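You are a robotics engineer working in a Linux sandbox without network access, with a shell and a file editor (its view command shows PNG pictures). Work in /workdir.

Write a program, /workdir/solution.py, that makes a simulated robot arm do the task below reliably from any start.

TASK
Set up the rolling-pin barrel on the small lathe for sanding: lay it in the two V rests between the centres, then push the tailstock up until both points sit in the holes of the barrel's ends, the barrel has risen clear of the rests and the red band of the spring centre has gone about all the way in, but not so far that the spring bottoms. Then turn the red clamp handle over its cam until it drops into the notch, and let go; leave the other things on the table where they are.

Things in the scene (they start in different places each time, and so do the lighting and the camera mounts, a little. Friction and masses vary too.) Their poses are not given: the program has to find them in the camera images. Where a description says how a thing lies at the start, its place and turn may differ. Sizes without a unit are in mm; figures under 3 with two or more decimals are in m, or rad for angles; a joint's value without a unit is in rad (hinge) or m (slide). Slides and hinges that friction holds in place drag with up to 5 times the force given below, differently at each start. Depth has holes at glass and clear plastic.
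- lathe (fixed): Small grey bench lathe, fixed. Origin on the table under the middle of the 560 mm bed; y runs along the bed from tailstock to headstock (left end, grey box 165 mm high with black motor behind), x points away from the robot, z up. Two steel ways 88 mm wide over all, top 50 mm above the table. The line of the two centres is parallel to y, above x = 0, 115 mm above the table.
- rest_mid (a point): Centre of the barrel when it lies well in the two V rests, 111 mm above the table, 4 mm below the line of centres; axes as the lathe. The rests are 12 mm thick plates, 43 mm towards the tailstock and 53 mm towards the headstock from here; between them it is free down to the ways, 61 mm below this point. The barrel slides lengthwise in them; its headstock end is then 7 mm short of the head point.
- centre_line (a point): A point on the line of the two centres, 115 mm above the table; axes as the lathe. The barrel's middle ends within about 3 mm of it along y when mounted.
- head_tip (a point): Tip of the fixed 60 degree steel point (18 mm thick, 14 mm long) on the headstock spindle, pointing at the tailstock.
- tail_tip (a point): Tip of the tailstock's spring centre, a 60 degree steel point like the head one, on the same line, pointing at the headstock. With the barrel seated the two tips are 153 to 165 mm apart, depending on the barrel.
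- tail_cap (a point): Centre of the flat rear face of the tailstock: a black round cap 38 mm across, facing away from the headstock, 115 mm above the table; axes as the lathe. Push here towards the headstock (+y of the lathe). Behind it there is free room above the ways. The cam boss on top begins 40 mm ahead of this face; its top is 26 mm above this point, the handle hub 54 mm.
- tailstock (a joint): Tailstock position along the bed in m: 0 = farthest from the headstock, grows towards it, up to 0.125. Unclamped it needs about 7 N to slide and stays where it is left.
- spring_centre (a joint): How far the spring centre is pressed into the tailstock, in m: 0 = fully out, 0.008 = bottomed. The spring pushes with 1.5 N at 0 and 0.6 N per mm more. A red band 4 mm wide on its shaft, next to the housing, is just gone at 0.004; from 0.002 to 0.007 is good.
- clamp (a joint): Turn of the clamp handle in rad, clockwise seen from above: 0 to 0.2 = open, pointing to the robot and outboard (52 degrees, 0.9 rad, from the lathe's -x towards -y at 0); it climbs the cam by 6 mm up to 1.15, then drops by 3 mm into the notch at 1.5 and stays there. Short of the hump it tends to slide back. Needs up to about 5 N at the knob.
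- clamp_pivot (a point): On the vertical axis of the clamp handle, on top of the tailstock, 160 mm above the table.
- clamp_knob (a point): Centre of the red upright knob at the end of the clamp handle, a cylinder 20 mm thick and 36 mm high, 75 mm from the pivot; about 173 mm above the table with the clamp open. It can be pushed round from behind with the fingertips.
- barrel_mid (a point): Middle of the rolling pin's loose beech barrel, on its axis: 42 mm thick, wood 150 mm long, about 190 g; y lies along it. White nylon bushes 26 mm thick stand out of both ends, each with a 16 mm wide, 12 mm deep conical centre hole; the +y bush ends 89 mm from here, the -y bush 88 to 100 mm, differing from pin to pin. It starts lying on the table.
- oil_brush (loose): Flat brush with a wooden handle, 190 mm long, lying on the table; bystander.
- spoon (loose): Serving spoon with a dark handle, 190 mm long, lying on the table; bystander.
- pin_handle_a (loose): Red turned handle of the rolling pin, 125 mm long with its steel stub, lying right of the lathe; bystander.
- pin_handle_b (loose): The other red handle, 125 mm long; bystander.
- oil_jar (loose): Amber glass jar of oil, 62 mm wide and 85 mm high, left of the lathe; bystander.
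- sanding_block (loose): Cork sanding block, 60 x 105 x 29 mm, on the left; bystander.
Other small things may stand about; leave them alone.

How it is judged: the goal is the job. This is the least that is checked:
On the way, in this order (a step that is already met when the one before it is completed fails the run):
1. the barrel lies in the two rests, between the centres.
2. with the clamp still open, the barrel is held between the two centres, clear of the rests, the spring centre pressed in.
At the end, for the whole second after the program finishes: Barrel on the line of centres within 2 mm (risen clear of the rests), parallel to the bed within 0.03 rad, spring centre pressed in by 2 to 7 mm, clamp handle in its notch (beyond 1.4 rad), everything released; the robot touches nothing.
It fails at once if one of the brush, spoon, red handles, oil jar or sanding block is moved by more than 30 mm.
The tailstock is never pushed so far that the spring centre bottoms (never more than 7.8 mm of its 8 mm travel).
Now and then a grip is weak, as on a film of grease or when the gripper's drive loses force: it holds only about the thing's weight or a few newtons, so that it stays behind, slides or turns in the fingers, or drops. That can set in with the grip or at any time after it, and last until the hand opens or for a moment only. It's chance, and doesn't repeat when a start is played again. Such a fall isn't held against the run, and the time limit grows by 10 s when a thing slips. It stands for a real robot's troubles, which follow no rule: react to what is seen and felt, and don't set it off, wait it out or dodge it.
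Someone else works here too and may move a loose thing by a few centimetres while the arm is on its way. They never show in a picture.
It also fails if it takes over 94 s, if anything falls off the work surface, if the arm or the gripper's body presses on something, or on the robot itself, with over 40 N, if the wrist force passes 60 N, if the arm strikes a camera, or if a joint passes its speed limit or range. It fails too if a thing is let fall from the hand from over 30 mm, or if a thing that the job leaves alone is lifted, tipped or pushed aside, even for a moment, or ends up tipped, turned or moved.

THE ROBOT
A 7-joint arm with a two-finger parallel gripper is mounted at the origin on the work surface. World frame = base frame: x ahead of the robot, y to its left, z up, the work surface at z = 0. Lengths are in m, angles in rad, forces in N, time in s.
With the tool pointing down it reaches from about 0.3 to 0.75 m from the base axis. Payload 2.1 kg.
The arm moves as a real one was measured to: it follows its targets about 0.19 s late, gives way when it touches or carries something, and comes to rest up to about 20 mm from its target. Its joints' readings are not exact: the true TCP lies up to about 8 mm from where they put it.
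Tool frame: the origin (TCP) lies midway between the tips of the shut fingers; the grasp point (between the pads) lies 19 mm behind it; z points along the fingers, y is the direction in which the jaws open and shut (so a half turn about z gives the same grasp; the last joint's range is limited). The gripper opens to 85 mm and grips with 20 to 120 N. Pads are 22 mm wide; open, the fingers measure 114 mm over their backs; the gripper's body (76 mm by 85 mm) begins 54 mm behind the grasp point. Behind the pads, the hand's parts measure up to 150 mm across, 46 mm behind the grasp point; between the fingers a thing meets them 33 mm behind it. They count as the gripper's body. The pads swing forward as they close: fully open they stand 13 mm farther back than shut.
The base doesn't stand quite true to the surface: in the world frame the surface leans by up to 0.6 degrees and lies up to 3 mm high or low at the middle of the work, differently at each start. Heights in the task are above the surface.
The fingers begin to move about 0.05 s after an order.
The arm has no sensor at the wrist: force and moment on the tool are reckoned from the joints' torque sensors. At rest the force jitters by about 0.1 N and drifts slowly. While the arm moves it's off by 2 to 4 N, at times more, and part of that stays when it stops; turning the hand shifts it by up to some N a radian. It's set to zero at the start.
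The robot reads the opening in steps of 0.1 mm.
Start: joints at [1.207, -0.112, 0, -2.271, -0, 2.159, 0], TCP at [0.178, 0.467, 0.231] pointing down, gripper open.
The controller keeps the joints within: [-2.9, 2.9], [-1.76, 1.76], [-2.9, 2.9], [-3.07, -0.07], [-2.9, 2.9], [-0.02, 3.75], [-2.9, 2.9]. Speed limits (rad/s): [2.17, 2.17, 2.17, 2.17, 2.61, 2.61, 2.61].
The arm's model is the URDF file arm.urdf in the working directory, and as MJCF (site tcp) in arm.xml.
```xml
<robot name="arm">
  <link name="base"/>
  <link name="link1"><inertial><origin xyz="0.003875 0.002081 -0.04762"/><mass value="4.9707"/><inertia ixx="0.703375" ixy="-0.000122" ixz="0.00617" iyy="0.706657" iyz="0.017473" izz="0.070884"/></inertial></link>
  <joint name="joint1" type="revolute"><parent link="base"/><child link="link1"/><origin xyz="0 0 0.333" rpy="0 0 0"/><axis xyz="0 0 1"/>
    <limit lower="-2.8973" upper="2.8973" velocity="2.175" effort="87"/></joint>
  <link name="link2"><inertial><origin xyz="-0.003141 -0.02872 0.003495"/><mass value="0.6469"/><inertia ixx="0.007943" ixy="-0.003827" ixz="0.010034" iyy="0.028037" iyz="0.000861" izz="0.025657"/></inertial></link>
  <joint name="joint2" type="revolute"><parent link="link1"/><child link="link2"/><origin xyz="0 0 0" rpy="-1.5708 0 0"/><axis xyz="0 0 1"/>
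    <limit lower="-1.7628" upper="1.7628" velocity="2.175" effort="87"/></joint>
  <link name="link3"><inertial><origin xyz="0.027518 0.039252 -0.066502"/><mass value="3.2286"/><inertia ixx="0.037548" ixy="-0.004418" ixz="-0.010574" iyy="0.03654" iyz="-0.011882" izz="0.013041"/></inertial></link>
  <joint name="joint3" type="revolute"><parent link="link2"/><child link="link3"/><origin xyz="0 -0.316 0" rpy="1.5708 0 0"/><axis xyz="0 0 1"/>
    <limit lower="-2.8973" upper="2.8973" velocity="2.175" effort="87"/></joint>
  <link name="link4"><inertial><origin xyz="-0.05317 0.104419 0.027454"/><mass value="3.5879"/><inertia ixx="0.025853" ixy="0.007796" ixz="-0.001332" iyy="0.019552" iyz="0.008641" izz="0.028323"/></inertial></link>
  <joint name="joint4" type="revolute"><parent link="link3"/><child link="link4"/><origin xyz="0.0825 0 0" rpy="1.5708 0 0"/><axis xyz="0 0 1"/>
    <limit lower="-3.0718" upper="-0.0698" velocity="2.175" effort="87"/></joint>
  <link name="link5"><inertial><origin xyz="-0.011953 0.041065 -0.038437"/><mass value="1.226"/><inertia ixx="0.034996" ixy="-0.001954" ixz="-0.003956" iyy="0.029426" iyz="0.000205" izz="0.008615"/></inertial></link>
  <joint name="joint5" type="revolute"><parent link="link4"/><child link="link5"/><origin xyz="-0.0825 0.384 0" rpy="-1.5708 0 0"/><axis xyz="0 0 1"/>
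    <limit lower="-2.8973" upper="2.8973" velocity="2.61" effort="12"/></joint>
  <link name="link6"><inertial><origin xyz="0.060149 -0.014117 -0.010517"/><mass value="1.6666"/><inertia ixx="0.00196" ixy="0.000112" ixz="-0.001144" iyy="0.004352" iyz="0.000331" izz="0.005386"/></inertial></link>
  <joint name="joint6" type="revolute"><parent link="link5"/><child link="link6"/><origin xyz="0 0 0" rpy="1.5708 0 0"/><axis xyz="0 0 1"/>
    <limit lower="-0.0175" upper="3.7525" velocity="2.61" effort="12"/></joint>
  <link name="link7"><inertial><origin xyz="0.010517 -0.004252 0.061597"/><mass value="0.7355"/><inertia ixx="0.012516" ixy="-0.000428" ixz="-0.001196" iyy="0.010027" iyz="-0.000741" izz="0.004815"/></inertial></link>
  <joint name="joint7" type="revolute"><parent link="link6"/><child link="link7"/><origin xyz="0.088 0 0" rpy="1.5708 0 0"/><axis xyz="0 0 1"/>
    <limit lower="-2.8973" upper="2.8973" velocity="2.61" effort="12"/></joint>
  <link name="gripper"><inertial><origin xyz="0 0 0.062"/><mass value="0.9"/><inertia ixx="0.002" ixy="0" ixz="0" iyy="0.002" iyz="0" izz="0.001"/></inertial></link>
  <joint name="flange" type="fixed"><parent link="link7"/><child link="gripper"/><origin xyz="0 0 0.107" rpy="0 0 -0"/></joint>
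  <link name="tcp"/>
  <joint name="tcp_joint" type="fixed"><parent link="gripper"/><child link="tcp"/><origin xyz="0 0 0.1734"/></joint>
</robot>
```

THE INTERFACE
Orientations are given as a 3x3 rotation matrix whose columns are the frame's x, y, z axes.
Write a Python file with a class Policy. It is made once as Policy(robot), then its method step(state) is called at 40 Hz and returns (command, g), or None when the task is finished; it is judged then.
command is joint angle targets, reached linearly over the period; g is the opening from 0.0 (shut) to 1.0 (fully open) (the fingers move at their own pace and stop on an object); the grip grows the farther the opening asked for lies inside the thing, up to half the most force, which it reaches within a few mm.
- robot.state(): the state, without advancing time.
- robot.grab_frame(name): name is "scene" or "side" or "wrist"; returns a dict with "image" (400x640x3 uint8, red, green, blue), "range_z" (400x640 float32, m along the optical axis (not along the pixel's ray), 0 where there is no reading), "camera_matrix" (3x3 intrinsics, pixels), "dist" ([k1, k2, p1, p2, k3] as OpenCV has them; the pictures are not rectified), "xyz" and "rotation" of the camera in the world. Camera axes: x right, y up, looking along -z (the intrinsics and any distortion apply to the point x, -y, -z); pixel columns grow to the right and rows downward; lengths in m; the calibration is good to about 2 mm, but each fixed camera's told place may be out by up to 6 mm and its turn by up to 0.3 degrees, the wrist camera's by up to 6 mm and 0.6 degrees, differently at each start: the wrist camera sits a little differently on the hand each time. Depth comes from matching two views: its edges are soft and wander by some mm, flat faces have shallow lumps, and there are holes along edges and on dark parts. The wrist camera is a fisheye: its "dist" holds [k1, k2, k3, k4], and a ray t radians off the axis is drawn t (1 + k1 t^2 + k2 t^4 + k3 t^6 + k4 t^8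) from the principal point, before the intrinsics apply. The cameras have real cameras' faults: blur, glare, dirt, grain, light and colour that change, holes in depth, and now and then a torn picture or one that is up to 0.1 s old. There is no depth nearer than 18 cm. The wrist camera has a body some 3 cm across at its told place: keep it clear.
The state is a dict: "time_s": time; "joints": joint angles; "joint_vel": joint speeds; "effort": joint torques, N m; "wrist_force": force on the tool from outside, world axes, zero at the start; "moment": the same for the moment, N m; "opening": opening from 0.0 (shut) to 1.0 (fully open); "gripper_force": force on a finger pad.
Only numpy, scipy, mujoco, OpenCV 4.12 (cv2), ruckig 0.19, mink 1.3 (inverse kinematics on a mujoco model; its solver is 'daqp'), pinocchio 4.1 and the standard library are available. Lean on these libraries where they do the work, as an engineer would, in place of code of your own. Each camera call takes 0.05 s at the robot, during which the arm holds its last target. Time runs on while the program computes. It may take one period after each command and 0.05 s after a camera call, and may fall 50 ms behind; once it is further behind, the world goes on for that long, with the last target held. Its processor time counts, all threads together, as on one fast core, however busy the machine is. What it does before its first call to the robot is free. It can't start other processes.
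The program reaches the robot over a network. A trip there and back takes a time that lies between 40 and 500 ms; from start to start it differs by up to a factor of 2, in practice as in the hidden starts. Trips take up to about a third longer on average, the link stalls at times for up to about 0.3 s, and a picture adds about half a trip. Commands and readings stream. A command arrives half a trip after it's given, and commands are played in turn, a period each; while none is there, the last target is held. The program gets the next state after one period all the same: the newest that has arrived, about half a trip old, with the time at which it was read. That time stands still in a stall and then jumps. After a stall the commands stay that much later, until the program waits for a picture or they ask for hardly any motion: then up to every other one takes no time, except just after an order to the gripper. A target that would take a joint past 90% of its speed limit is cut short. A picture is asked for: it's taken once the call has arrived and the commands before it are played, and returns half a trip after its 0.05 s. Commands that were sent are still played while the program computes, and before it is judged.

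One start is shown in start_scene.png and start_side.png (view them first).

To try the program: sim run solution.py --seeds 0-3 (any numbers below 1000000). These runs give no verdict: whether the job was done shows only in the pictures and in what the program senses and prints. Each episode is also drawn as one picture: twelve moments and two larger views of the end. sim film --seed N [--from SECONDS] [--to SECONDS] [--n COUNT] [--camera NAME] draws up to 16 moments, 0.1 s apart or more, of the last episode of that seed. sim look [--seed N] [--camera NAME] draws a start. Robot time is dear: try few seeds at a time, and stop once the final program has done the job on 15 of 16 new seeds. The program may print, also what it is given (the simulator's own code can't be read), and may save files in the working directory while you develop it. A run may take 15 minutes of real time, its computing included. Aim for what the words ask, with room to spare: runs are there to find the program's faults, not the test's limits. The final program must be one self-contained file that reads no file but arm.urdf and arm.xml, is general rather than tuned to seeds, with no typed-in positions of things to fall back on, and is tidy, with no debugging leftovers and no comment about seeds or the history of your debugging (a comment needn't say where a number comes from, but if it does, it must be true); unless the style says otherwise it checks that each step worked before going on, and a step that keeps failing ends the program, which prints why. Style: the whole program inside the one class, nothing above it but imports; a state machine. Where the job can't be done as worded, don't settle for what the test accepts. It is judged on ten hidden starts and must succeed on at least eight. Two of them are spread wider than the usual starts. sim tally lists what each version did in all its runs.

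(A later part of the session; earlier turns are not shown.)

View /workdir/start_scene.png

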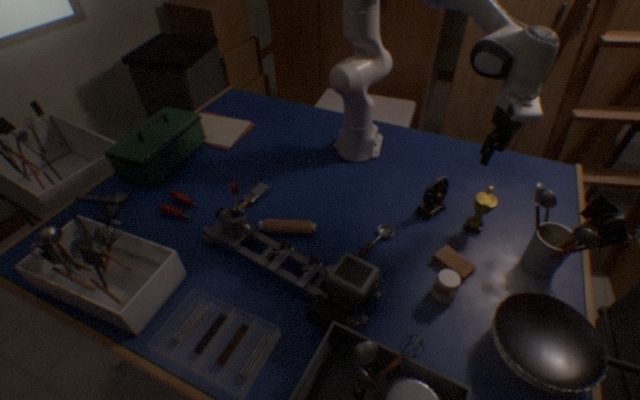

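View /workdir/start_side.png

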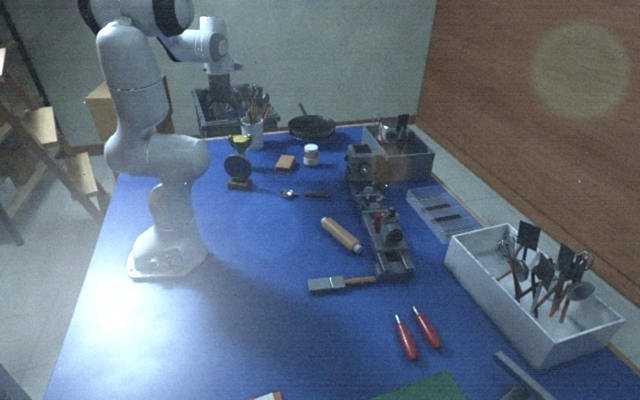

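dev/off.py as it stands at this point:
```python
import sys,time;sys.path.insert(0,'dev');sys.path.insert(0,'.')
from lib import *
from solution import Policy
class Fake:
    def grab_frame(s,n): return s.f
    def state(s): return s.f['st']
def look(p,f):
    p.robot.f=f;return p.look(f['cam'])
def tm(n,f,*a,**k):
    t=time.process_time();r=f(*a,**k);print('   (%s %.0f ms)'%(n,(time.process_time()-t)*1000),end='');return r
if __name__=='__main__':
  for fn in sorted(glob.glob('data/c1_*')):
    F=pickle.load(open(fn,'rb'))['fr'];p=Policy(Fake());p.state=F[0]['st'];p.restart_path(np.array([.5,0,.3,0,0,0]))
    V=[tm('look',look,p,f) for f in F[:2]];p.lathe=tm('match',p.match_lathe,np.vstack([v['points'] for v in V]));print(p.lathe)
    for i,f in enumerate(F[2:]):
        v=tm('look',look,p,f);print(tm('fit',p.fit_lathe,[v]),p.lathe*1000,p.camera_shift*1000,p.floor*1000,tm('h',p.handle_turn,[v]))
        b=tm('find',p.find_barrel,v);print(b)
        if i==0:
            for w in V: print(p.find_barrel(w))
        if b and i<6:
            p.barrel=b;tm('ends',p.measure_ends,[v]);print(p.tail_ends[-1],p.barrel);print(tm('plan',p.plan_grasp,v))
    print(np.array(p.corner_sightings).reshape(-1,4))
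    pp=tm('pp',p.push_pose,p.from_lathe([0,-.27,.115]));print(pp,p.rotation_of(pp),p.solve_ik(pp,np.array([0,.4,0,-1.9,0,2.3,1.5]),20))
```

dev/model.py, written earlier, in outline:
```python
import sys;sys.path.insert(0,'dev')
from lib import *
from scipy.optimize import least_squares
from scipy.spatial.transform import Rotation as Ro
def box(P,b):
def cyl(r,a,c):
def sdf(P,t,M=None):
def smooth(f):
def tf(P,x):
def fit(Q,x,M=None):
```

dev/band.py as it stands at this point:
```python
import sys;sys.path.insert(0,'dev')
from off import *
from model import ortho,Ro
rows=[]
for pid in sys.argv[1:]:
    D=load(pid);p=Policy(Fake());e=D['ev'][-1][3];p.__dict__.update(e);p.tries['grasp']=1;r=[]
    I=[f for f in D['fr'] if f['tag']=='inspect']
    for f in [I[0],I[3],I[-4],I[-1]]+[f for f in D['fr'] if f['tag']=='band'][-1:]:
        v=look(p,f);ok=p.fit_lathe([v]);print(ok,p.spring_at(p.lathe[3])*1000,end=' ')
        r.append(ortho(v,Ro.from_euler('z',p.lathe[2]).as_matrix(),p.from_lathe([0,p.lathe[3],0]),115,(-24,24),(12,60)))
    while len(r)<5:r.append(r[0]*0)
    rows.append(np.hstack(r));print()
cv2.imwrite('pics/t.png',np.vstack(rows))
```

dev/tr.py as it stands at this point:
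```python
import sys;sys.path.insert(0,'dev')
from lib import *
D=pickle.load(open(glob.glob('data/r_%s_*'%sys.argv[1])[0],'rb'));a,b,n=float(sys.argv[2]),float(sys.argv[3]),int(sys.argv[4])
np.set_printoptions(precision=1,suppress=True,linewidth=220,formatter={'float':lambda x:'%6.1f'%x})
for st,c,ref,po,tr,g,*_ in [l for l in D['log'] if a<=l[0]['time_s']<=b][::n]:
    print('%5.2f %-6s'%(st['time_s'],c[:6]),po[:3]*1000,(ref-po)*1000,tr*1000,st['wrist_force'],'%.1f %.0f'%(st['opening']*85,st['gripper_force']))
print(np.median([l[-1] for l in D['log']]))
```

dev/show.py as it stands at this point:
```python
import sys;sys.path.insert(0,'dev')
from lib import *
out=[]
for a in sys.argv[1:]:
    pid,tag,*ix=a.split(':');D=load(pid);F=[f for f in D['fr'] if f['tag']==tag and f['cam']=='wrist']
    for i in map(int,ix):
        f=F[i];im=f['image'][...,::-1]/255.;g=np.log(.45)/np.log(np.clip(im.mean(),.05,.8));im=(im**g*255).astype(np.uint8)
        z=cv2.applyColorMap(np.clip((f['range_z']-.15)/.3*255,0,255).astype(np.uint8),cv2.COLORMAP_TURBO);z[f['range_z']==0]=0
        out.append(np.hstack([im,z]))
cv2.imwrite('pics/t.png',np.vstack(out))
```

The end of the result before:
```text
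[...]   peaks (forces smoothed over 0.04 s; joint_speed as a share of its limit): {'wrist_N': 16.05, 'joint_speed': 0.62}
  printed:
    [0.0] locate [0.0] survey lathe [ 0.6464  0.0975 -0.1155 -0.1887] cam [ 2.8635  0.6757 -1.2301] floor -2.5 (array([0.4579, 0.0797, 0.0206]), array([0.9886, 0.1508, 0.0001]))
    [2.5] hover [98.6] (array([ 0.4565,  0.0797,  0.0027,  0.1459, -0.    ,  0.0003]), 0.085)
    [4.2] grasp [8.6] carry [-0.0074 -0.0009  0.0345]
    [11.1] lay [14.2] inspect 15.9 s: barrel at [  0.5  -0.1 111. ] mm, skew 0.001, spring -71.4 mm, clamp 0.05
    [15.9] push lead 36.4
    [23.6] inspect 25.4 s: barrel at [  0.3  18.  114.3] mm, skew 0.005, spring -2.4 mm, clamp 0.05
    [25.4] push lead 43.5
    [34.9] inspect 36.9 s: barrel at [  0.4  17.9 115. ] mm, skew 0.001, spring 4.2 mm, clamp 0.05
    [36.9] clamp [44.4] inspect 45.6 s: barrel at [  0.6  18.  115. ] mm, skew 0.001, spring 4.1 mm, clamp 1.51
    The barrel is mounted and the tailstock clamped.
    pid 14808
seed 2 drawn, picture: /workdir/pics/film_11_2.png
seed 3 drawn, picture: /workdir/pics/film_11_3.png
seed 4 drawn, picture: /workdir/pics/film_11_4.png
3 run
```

```bash
cd /workdir; export OMP_NUM_THREADS=1; python dev/show.py 14810:carry:0 14808:carry:0 14807:carry:0 14810:hover:2; cp pics/t.png pics/t2.png
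cat > dev/band.py <<'E'
import sys;sys.path.insert(0,'dev')
from off import *
from model import ortho,Ro
rows=[]
for pid in sys.argv[1:]:
    D=load(pid);p=Policy(Fake());p.tries['grasp']=1;r=[]
    E=[e for e in D['ev'] if e[0]=='inspect']
    for n,t,k,e in E[-4:]:
        p.__dict__.update(e);V=[look(p,f) for f in D['fr'][k-3:k]];ok=p.fit_lathe(V);v=V[-1]
        b=p.find_barrel(v,near=p.from_lathe([0,0,.11]))
        if b is not None:
          ax=b[1]*np.sign(b[1]@p.bed_axis());m=p.to_lathe(b[0])[1]
          w=[np.median([p.rim_place(v,b[0],s*ax,r_,sp) for v in V])*1000 for s,r_,sp in((1,.021,(.065,.085)),(-1,.021,(.065,.085)),(-1,.013,(.081,.109)),(1,.013,(.081,.097)))]
          print(pid,'s %.1f hoverend %.1f | woodlen %.1f woodmid %.1f tailend %.1f headend %.1f direct s %.1f'%(p.spring_at(p.lathe[3])*1000,np.median(p.tail_ends)*1000,w[0]+w[1],m*1000+(w[0]-w[1])/2,w[2]+(w[0]-w[1])/2,w[3]-(w[0]-w[1])/2,37.5-(m*1000-w[2]-p.lathe[3]*1000)))
        im=ortho(v,Ro.from_euler('z',p.lathe[2]).as_matrix(),p.from_lathe([0,p.lathe[3],0]),119,(-18,18),(12,60))
        cv2.putText(im,'%s s=%.1f'%(pid,p.spring_at(p.lathe[3])*1000),(5,280),0,.6,(0,255,255),2);r.append(im)
    while len(r)<4:r.append(r[0]*0)
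    rows.append(np.hstack(r))
cv2.imwrite('pics/t.png',np.vstack(rows))
E
python dev/band.py 14810 14807 14808 9895 5823; python dev/tr.py 14810 27.8 38 10
```

View /workdir/pics/t2.png

View /workdir/pics/t.png

```text
14810 s -69.1 hoverend 91.8 | woodlen 146.8 woodmid 2.8 tailend 93.0 headend 94.0 direct s -51.7
14810 s 1.3 hoverend 91.8 | woodlen 146.6 woodmid 19.6 tailend 106.9 headend 93.9 direct s 15.7
14810 s 4.4 hoverend 91.8 | woodlen 146.8 woodmid 19.6 tailend 107.6 headend 94.0 direct s 19.5
14810 s 4.4 hoverend 91.8 | woodlen 146.6 woodmid 19.5 tailend 106.9 headend 93.9 direct s 19.1
14807 s -64.0 hoverend 95.0 | woodlen 147.0 woodmid -3.7 tailend 95.9 headend 88.1 direct s -40.4
14807 s -1.2 hoverend 95.0 | woodlen 147.0 woodmid 19.3 tailend 107.5 headend 94.1 direct s 10.9
14807 s 4.0 hoverend 95.0 | woodlen 147.0 woodmid 19.4 tailend 107.5 headend 93.9 direct s 16.2
14807 s 4.0 hoverend 95.0 | woodlen 146.8 woodmid 19.3 tailend 110.2 headend 91.8 direct s 18.9
14808 s -71.4 hoverend 98.6 | woodlen 147.2 woodmid 1.1 tailend 99.6 headend 92.8 direct s -52.5
14808 s -2.4 hoverend 98.6 | woodlen 147.4 woodmid 18.9 tailend 108.3 headend 94.5 direct s 7.4
14808 s 4.2 hoverend 98.6 | woodlen 147.4 woodmid 19.2 tailend 108.3 headend 91.7 direct s 13.7
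14808 s 4.1 hoverend 98.6 | woodlen 147.2 woodmid 19.1 tailend 106.6 headend 94.2 direct s 12.0
9895 s -79.8 hoverend 88.0 | woodlen 146.8 woodmid -6.2 tailend 86.8 headend 89.0 direct s -55.8
9895 s -2.3 hoverend 88.0 | woodlen 147.0 woodmid 15.3 tailend 107.3 headend 96.1 direct s 20.7
9895 s 4.4 hoverend 88.0 | woodlen 147.0 woodmid 18.4 tailend 105.3 headend 96.9 direct s 22.3
9895 s 4.9 hoverend 88.0 | woodlen 147.2 woodmid 18.2 tailend 106.8 headend 96.2 direct s 24.5
5823 s -73.6 hoverend 91.3 | woodlen 146.8 woodmid -5.3 tailend 92.2 headend 88.6 direct s -48.4
5823 s -2.8 hoverend 91.3 | woodlen 148.0 woodmid 18.2 tailend 106.2 headend 95.6 direct s 12.9
5823 s 4.6 hoverend 91.3 | woodlen 146.4 woodmid 19.1 tailend 111.8 headend 91.0 direct s 25.0
5823 s 4.9 hoverend 91.3 | woodlen 148.2 woodmid 18.2 tailend 106.7 headend 93.3 direct s 21.0
28.46 push   [ 652.8  -41.1  240.2] [   1.9   -3.8   -0.3   -2.5    0.5   -1.9] [  -2.9    0.8    0.6    3.9   -0.9    3.1] [  -0.9   -0.8    0.1] 0.0 0
28.69 push   [ 652.7  -41.7  240.1] [  -5.2  -23.1   -6.7 -102.1   60.7  -15.0] [  -2.1   -0.5    0.5    3.3   -0.9    2.5] [   0.0   -0.9    1.0] 0.0 0
28.96 push   [ 647.3  -67.6  232.1] [  -8.0  -30.3   -5.8 -302.8  118.6  -12.8] [  -2.0   -0.9    0.6    4.8   -2.8    2.0] [  -1.2    0.5    0.2] 0.0 0
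29.21 push   [ 636.8 -104.8  225.4] [  -5.6  -26.2   -6.2 -350.7  123.0  -10.7] [  -2.0   -0.5    0.6    2.7   -2.7    2.4] [  -2.5   -1.1   -0.3] 0.0 0
29.46 push   [ 627.8 -136.8  218.5] [  -4.7  -27.4   -6.4 -347.8  124.7  -12.9] [  -1.2   -0.0    0.5   -1.5   -0.7    2.2] [  -1.4    0.5    0.2] 0.0 0
29.71 push   [ 620.0 -169.3  211.0] [  -5.0  -27.9   -6.0 -234.8  117.3  -13.7] [  -0.3    0.6    0.5    1.5   -0.5    1.9] [  -3.0    0.1    0.3] 0.0 0
29.96 push   [ 612.4 -201.6  203.4] [  -2.9   -8.2   -3.4  -43.9   29.1   -9.5] [   0.4    0.8    0.7    1.1    1.0    1.2] [  -1.8   -0.9    0.0] 0.0 0
30.21 push   [ 609.1 -212.2  197.5] [   0.4    2.5   -8.3   -1.8    2.1    1.6] [   0.6    1.4    1.0   -1.3    3.1    1.2] [  -1.3    1.2    0.1] 0.0 0
30.46 push   [ 609.9 -211.9  185.9] [  -0.3    2.2  -33.4    4.0    1.0    2.0] [   0.7    2.2    1.1   -1.0    3.2    1.6] [  -2.7   -0.6    1.3] 0.0 0
30.63 push   [ 611.2 -210.1  159.0] [  -1.7    0.3  -42.2    3.7    3.7    1.6] [   0.4    2.6    1.1    0.1    4.0    2.2] [  -1.3   -0.8    0.9] 0.0 0
30.96 push   [ 610.3 -208.1  117.5] [  -0.8   -1.6   -8.0    2.6   -1.1   -4.5] [   0.3    2.4    1.1    0.4    3.9    1.8] [  -2.3   -0.6   -0.4] 0.0 0
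31.21 push   [ 611.4 -209.3  113.8] [  -1.9   -0.4   -4.2    2.1    2.7    0.7] [  -0.2    1.9    1.1    1.2    3.9    0.7] [  -2.0   -0.5    0.4] 0.0 0
31.46 push   [ 610.8 -209.3  111.0] [  -1.0    2.3   -1.5    1.6    3.0    1.3] [  -0.6    1.9    0.6    1.7    4.6    1.0] [  -1.2    0.4    0.4] 0.0 0
31.70 push   [ 610.1 -208.9  109.8] [   0.6    8.9   -0.2    0.7    2.4    0.6] [  -0.6    1.9    0.6    1.7    4.6    1.0] [  -1.5    0.4    0.5] 0.0 0
31.96 push   [ 610.4 -207.8  109.2] [   0.7   11.4    0.3    1.4    0.9    1.7] [  -0.6    1.9    0.6    1.7    4.6    1.0] [  -2.3   -0.2    0.1] 0.0 0
32.21 push   [ 612.2 -201.2  107.7] [  -0.6    8.7    1.8   -1.2    0.1    1.6] [  -0.6    1.9    0.6    1.7    4.6    1.0] [  -2.1   -0.9    0.1] 0.0 0
32.46 push   [ 612.9 -197.1  107.8] [  -1.3    4.5    1.8   -2.5    1.9    2.6] [  -0.6    1.9    0.6    1.7    4.6    1.0] [  -3.1   -3.5   -0.3] 0.0 1
32.71 push   [ 612.9 -196.9  107.8] [  -1.3    4.3    1.7   -1.6    5.3    4.9] [  -0.6    1.9    0.6    1.7    4.6    1.0] [  -3.4   -5.9    0.1] 0.0 2
32.95 push   [ 612.9 -196.7  107.9] [  -1.3    4.2    1.7   -1.4    6.4    5.5] [  -0.6    1.9    0.6    1.7    4.6    1.0] [  -3.3   -7.6    0.1] 0.0 3
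33.21 push   [ 612.9 -196.4  107.9] [  -1.3    3.9    1.7   -1.2    5.8    5.7] [  -0.6    1.9    0.6    1.7    4.6    1.0] [  -3.9  -11.0    0.0] 0.0 5
33.45 push   [ 613.0 -196.2  107.9] [  -1.4    3.6    1.6   -0.9    5.3    5.9] [  -0.6    1.9    0.6    1.7    4.6    1.0] [  -4.2  -13.4    0.0] 0.0 6
33.71 push   [ 613.0 -196.1  107.9] [  -1.4    3.5    1.6   -0.8    5.1    6.0] [  -0.6    1.9    0.6    1.7    4.6    1.0] [  -4.4  -14.1    0.2] 0.0 6
33.96 push   [ 613.0 -196.1  107.9] [  -1.4    3.5    1.6   -0.7    5.0    6.0] [  -0.6    1.9    0.6    1.7    4.6    1.0] [  -4.4  -14.6    0.1] 0.0 7
34.21 push   [ 613.0 -196.0  107.9] [  -1.4    3.5    1.6   -0.7    4.9    6.1] [  -0.6    1.9    0.6    1.7    4.6    1.0] [  -4.3  -15.1    0.0] 0.0 7
34.46 push   [ 613.0 -196.0  107.9] [  -1.4    3.4    1.6   -0.7    4.8    6.1] [  -0.6    1.9    0.6    1.7    4.6    1.0] [  -4.3  -15.7   -0.0] 0.0 7
34.71 push   [ 613.0 -195.8  107.9] [  -1.4    3.2    1.6   -0.7    4.4    6.1] [  -0.6    1.9    0.6    1.7    4.6    1.0] [  -4.6  -15.8   -0.3] 0.0 7
34.96 push   [ 613.0 -195.4  107.9] [  -1.4    2.8    1.6   -0.8    4.0    6.0] [  -0.6    1.9    0.6    1.7    4.6    1.0] [  -4.5  -16.3   -0.5] 0.0 7
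35.21 push   [ 613.1 -194.9  107.9] [  -1.5    2.3    1.6   -1.0    3.5    5.8] [  -0.6    1.9    0.6    1.7    4.6    1.0] [  -4.5  -16.2   -0.4] 0.0 7
35.46 push   [ 613.1 -194.6  107.9] [  -1.6    2.0    1.6   -1.0    3.1    5.8] [  -0.6    1.9    0.6    1.7    4.6    1.0] [  -4.2  -16.8   -0.6] 0.0 8
35.71 push   [ 613.2 -194.2  107.9] [  -1.6    1.6    1.6   -1.2    2.6    5.6] [  -0.6    1.9    0.6    1.7    4.6    1.0] [  -3.3  -16.9   -0.6] 0.0 8
35.94 push   [ 613.2 -193.8  107.9] [  -1.6    1.2    1.6   -1.3    2.2    5.5] [  -0.6    1.9    0.6    1.7    4.6    1.0] [  -2.9  -16.9   -0.7] 0.0 8
36.21 push   [ 613.3 -193.4  108.0] [  -1.7    0.9    1.6   -1.4    1.7    5.5] [  -0.6    1.9    0.6    1.7    4.6    1.0] [  -3.6  -16.6   -0.7] 0.0 8
36.45 push   [ 613.3 -193.1  107.9] [  -1.7    0.5    1.6   -1.5    1.3    5.4] [  -0.6    1.9    0.6    1.7    4.6    1.0] [  -4.4  -17.0   -0.3] 0.0 8
36.71 push   [ 613.2 -193.8  107.9] [  -3.0  -10.7    1.7   -0.2    2.2    6.2] [  -0.6    1.9    0.6    1.7    4.6    1.0] [  -1.5   -7.4   -0.5] -0.0 3
36.96 push   [ 610.6 -202.1  109.1] [  -0.9   -6.6    0.5   -2.9    0.3   -2.3] [  -0.6    1.9    0.6    1.6    4.6    0.9] [  -2.0    0.1    0.7] 0.0 0
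37.20 push   [ 609.5 -209.2  109.1] [   0.2    0.4   20.0    0.9    1.9    0.1] [  -0.6    1.9    0.8    1.3    5.3    0.5] [  -1.2    0.7   -0.2] 0.0 0
37.46 push   [ 610.5 -209.1  132.2] [  -0.9    0.4   58.8   -4.3   -1.4   -1.2] [  -0.7    2.1    0.9    0.6    5.3    0.4] [  -1.6   -0.4   -2.2] 0.0 0
37.59 push   [ 611.2 -208.9  166.4] [  -1.5    0.1   57.8   -4.7   -1.7   -1.4] [  -1.0    2.2    1.0   -0.5    4.9    0.1] [  -0.9   -2.2   -1.3] 0.0 0
37.95 inspec [ 609.7 -209.2  224.4] [   3.2    5.8    1.8   19.2   -8.8    8.7] [  -1.1    2.3    1.0   -1.4    6.0    0.7] [  -2.3   -0.4   -0.1] 0.0 0
0.0016874085000000427
```

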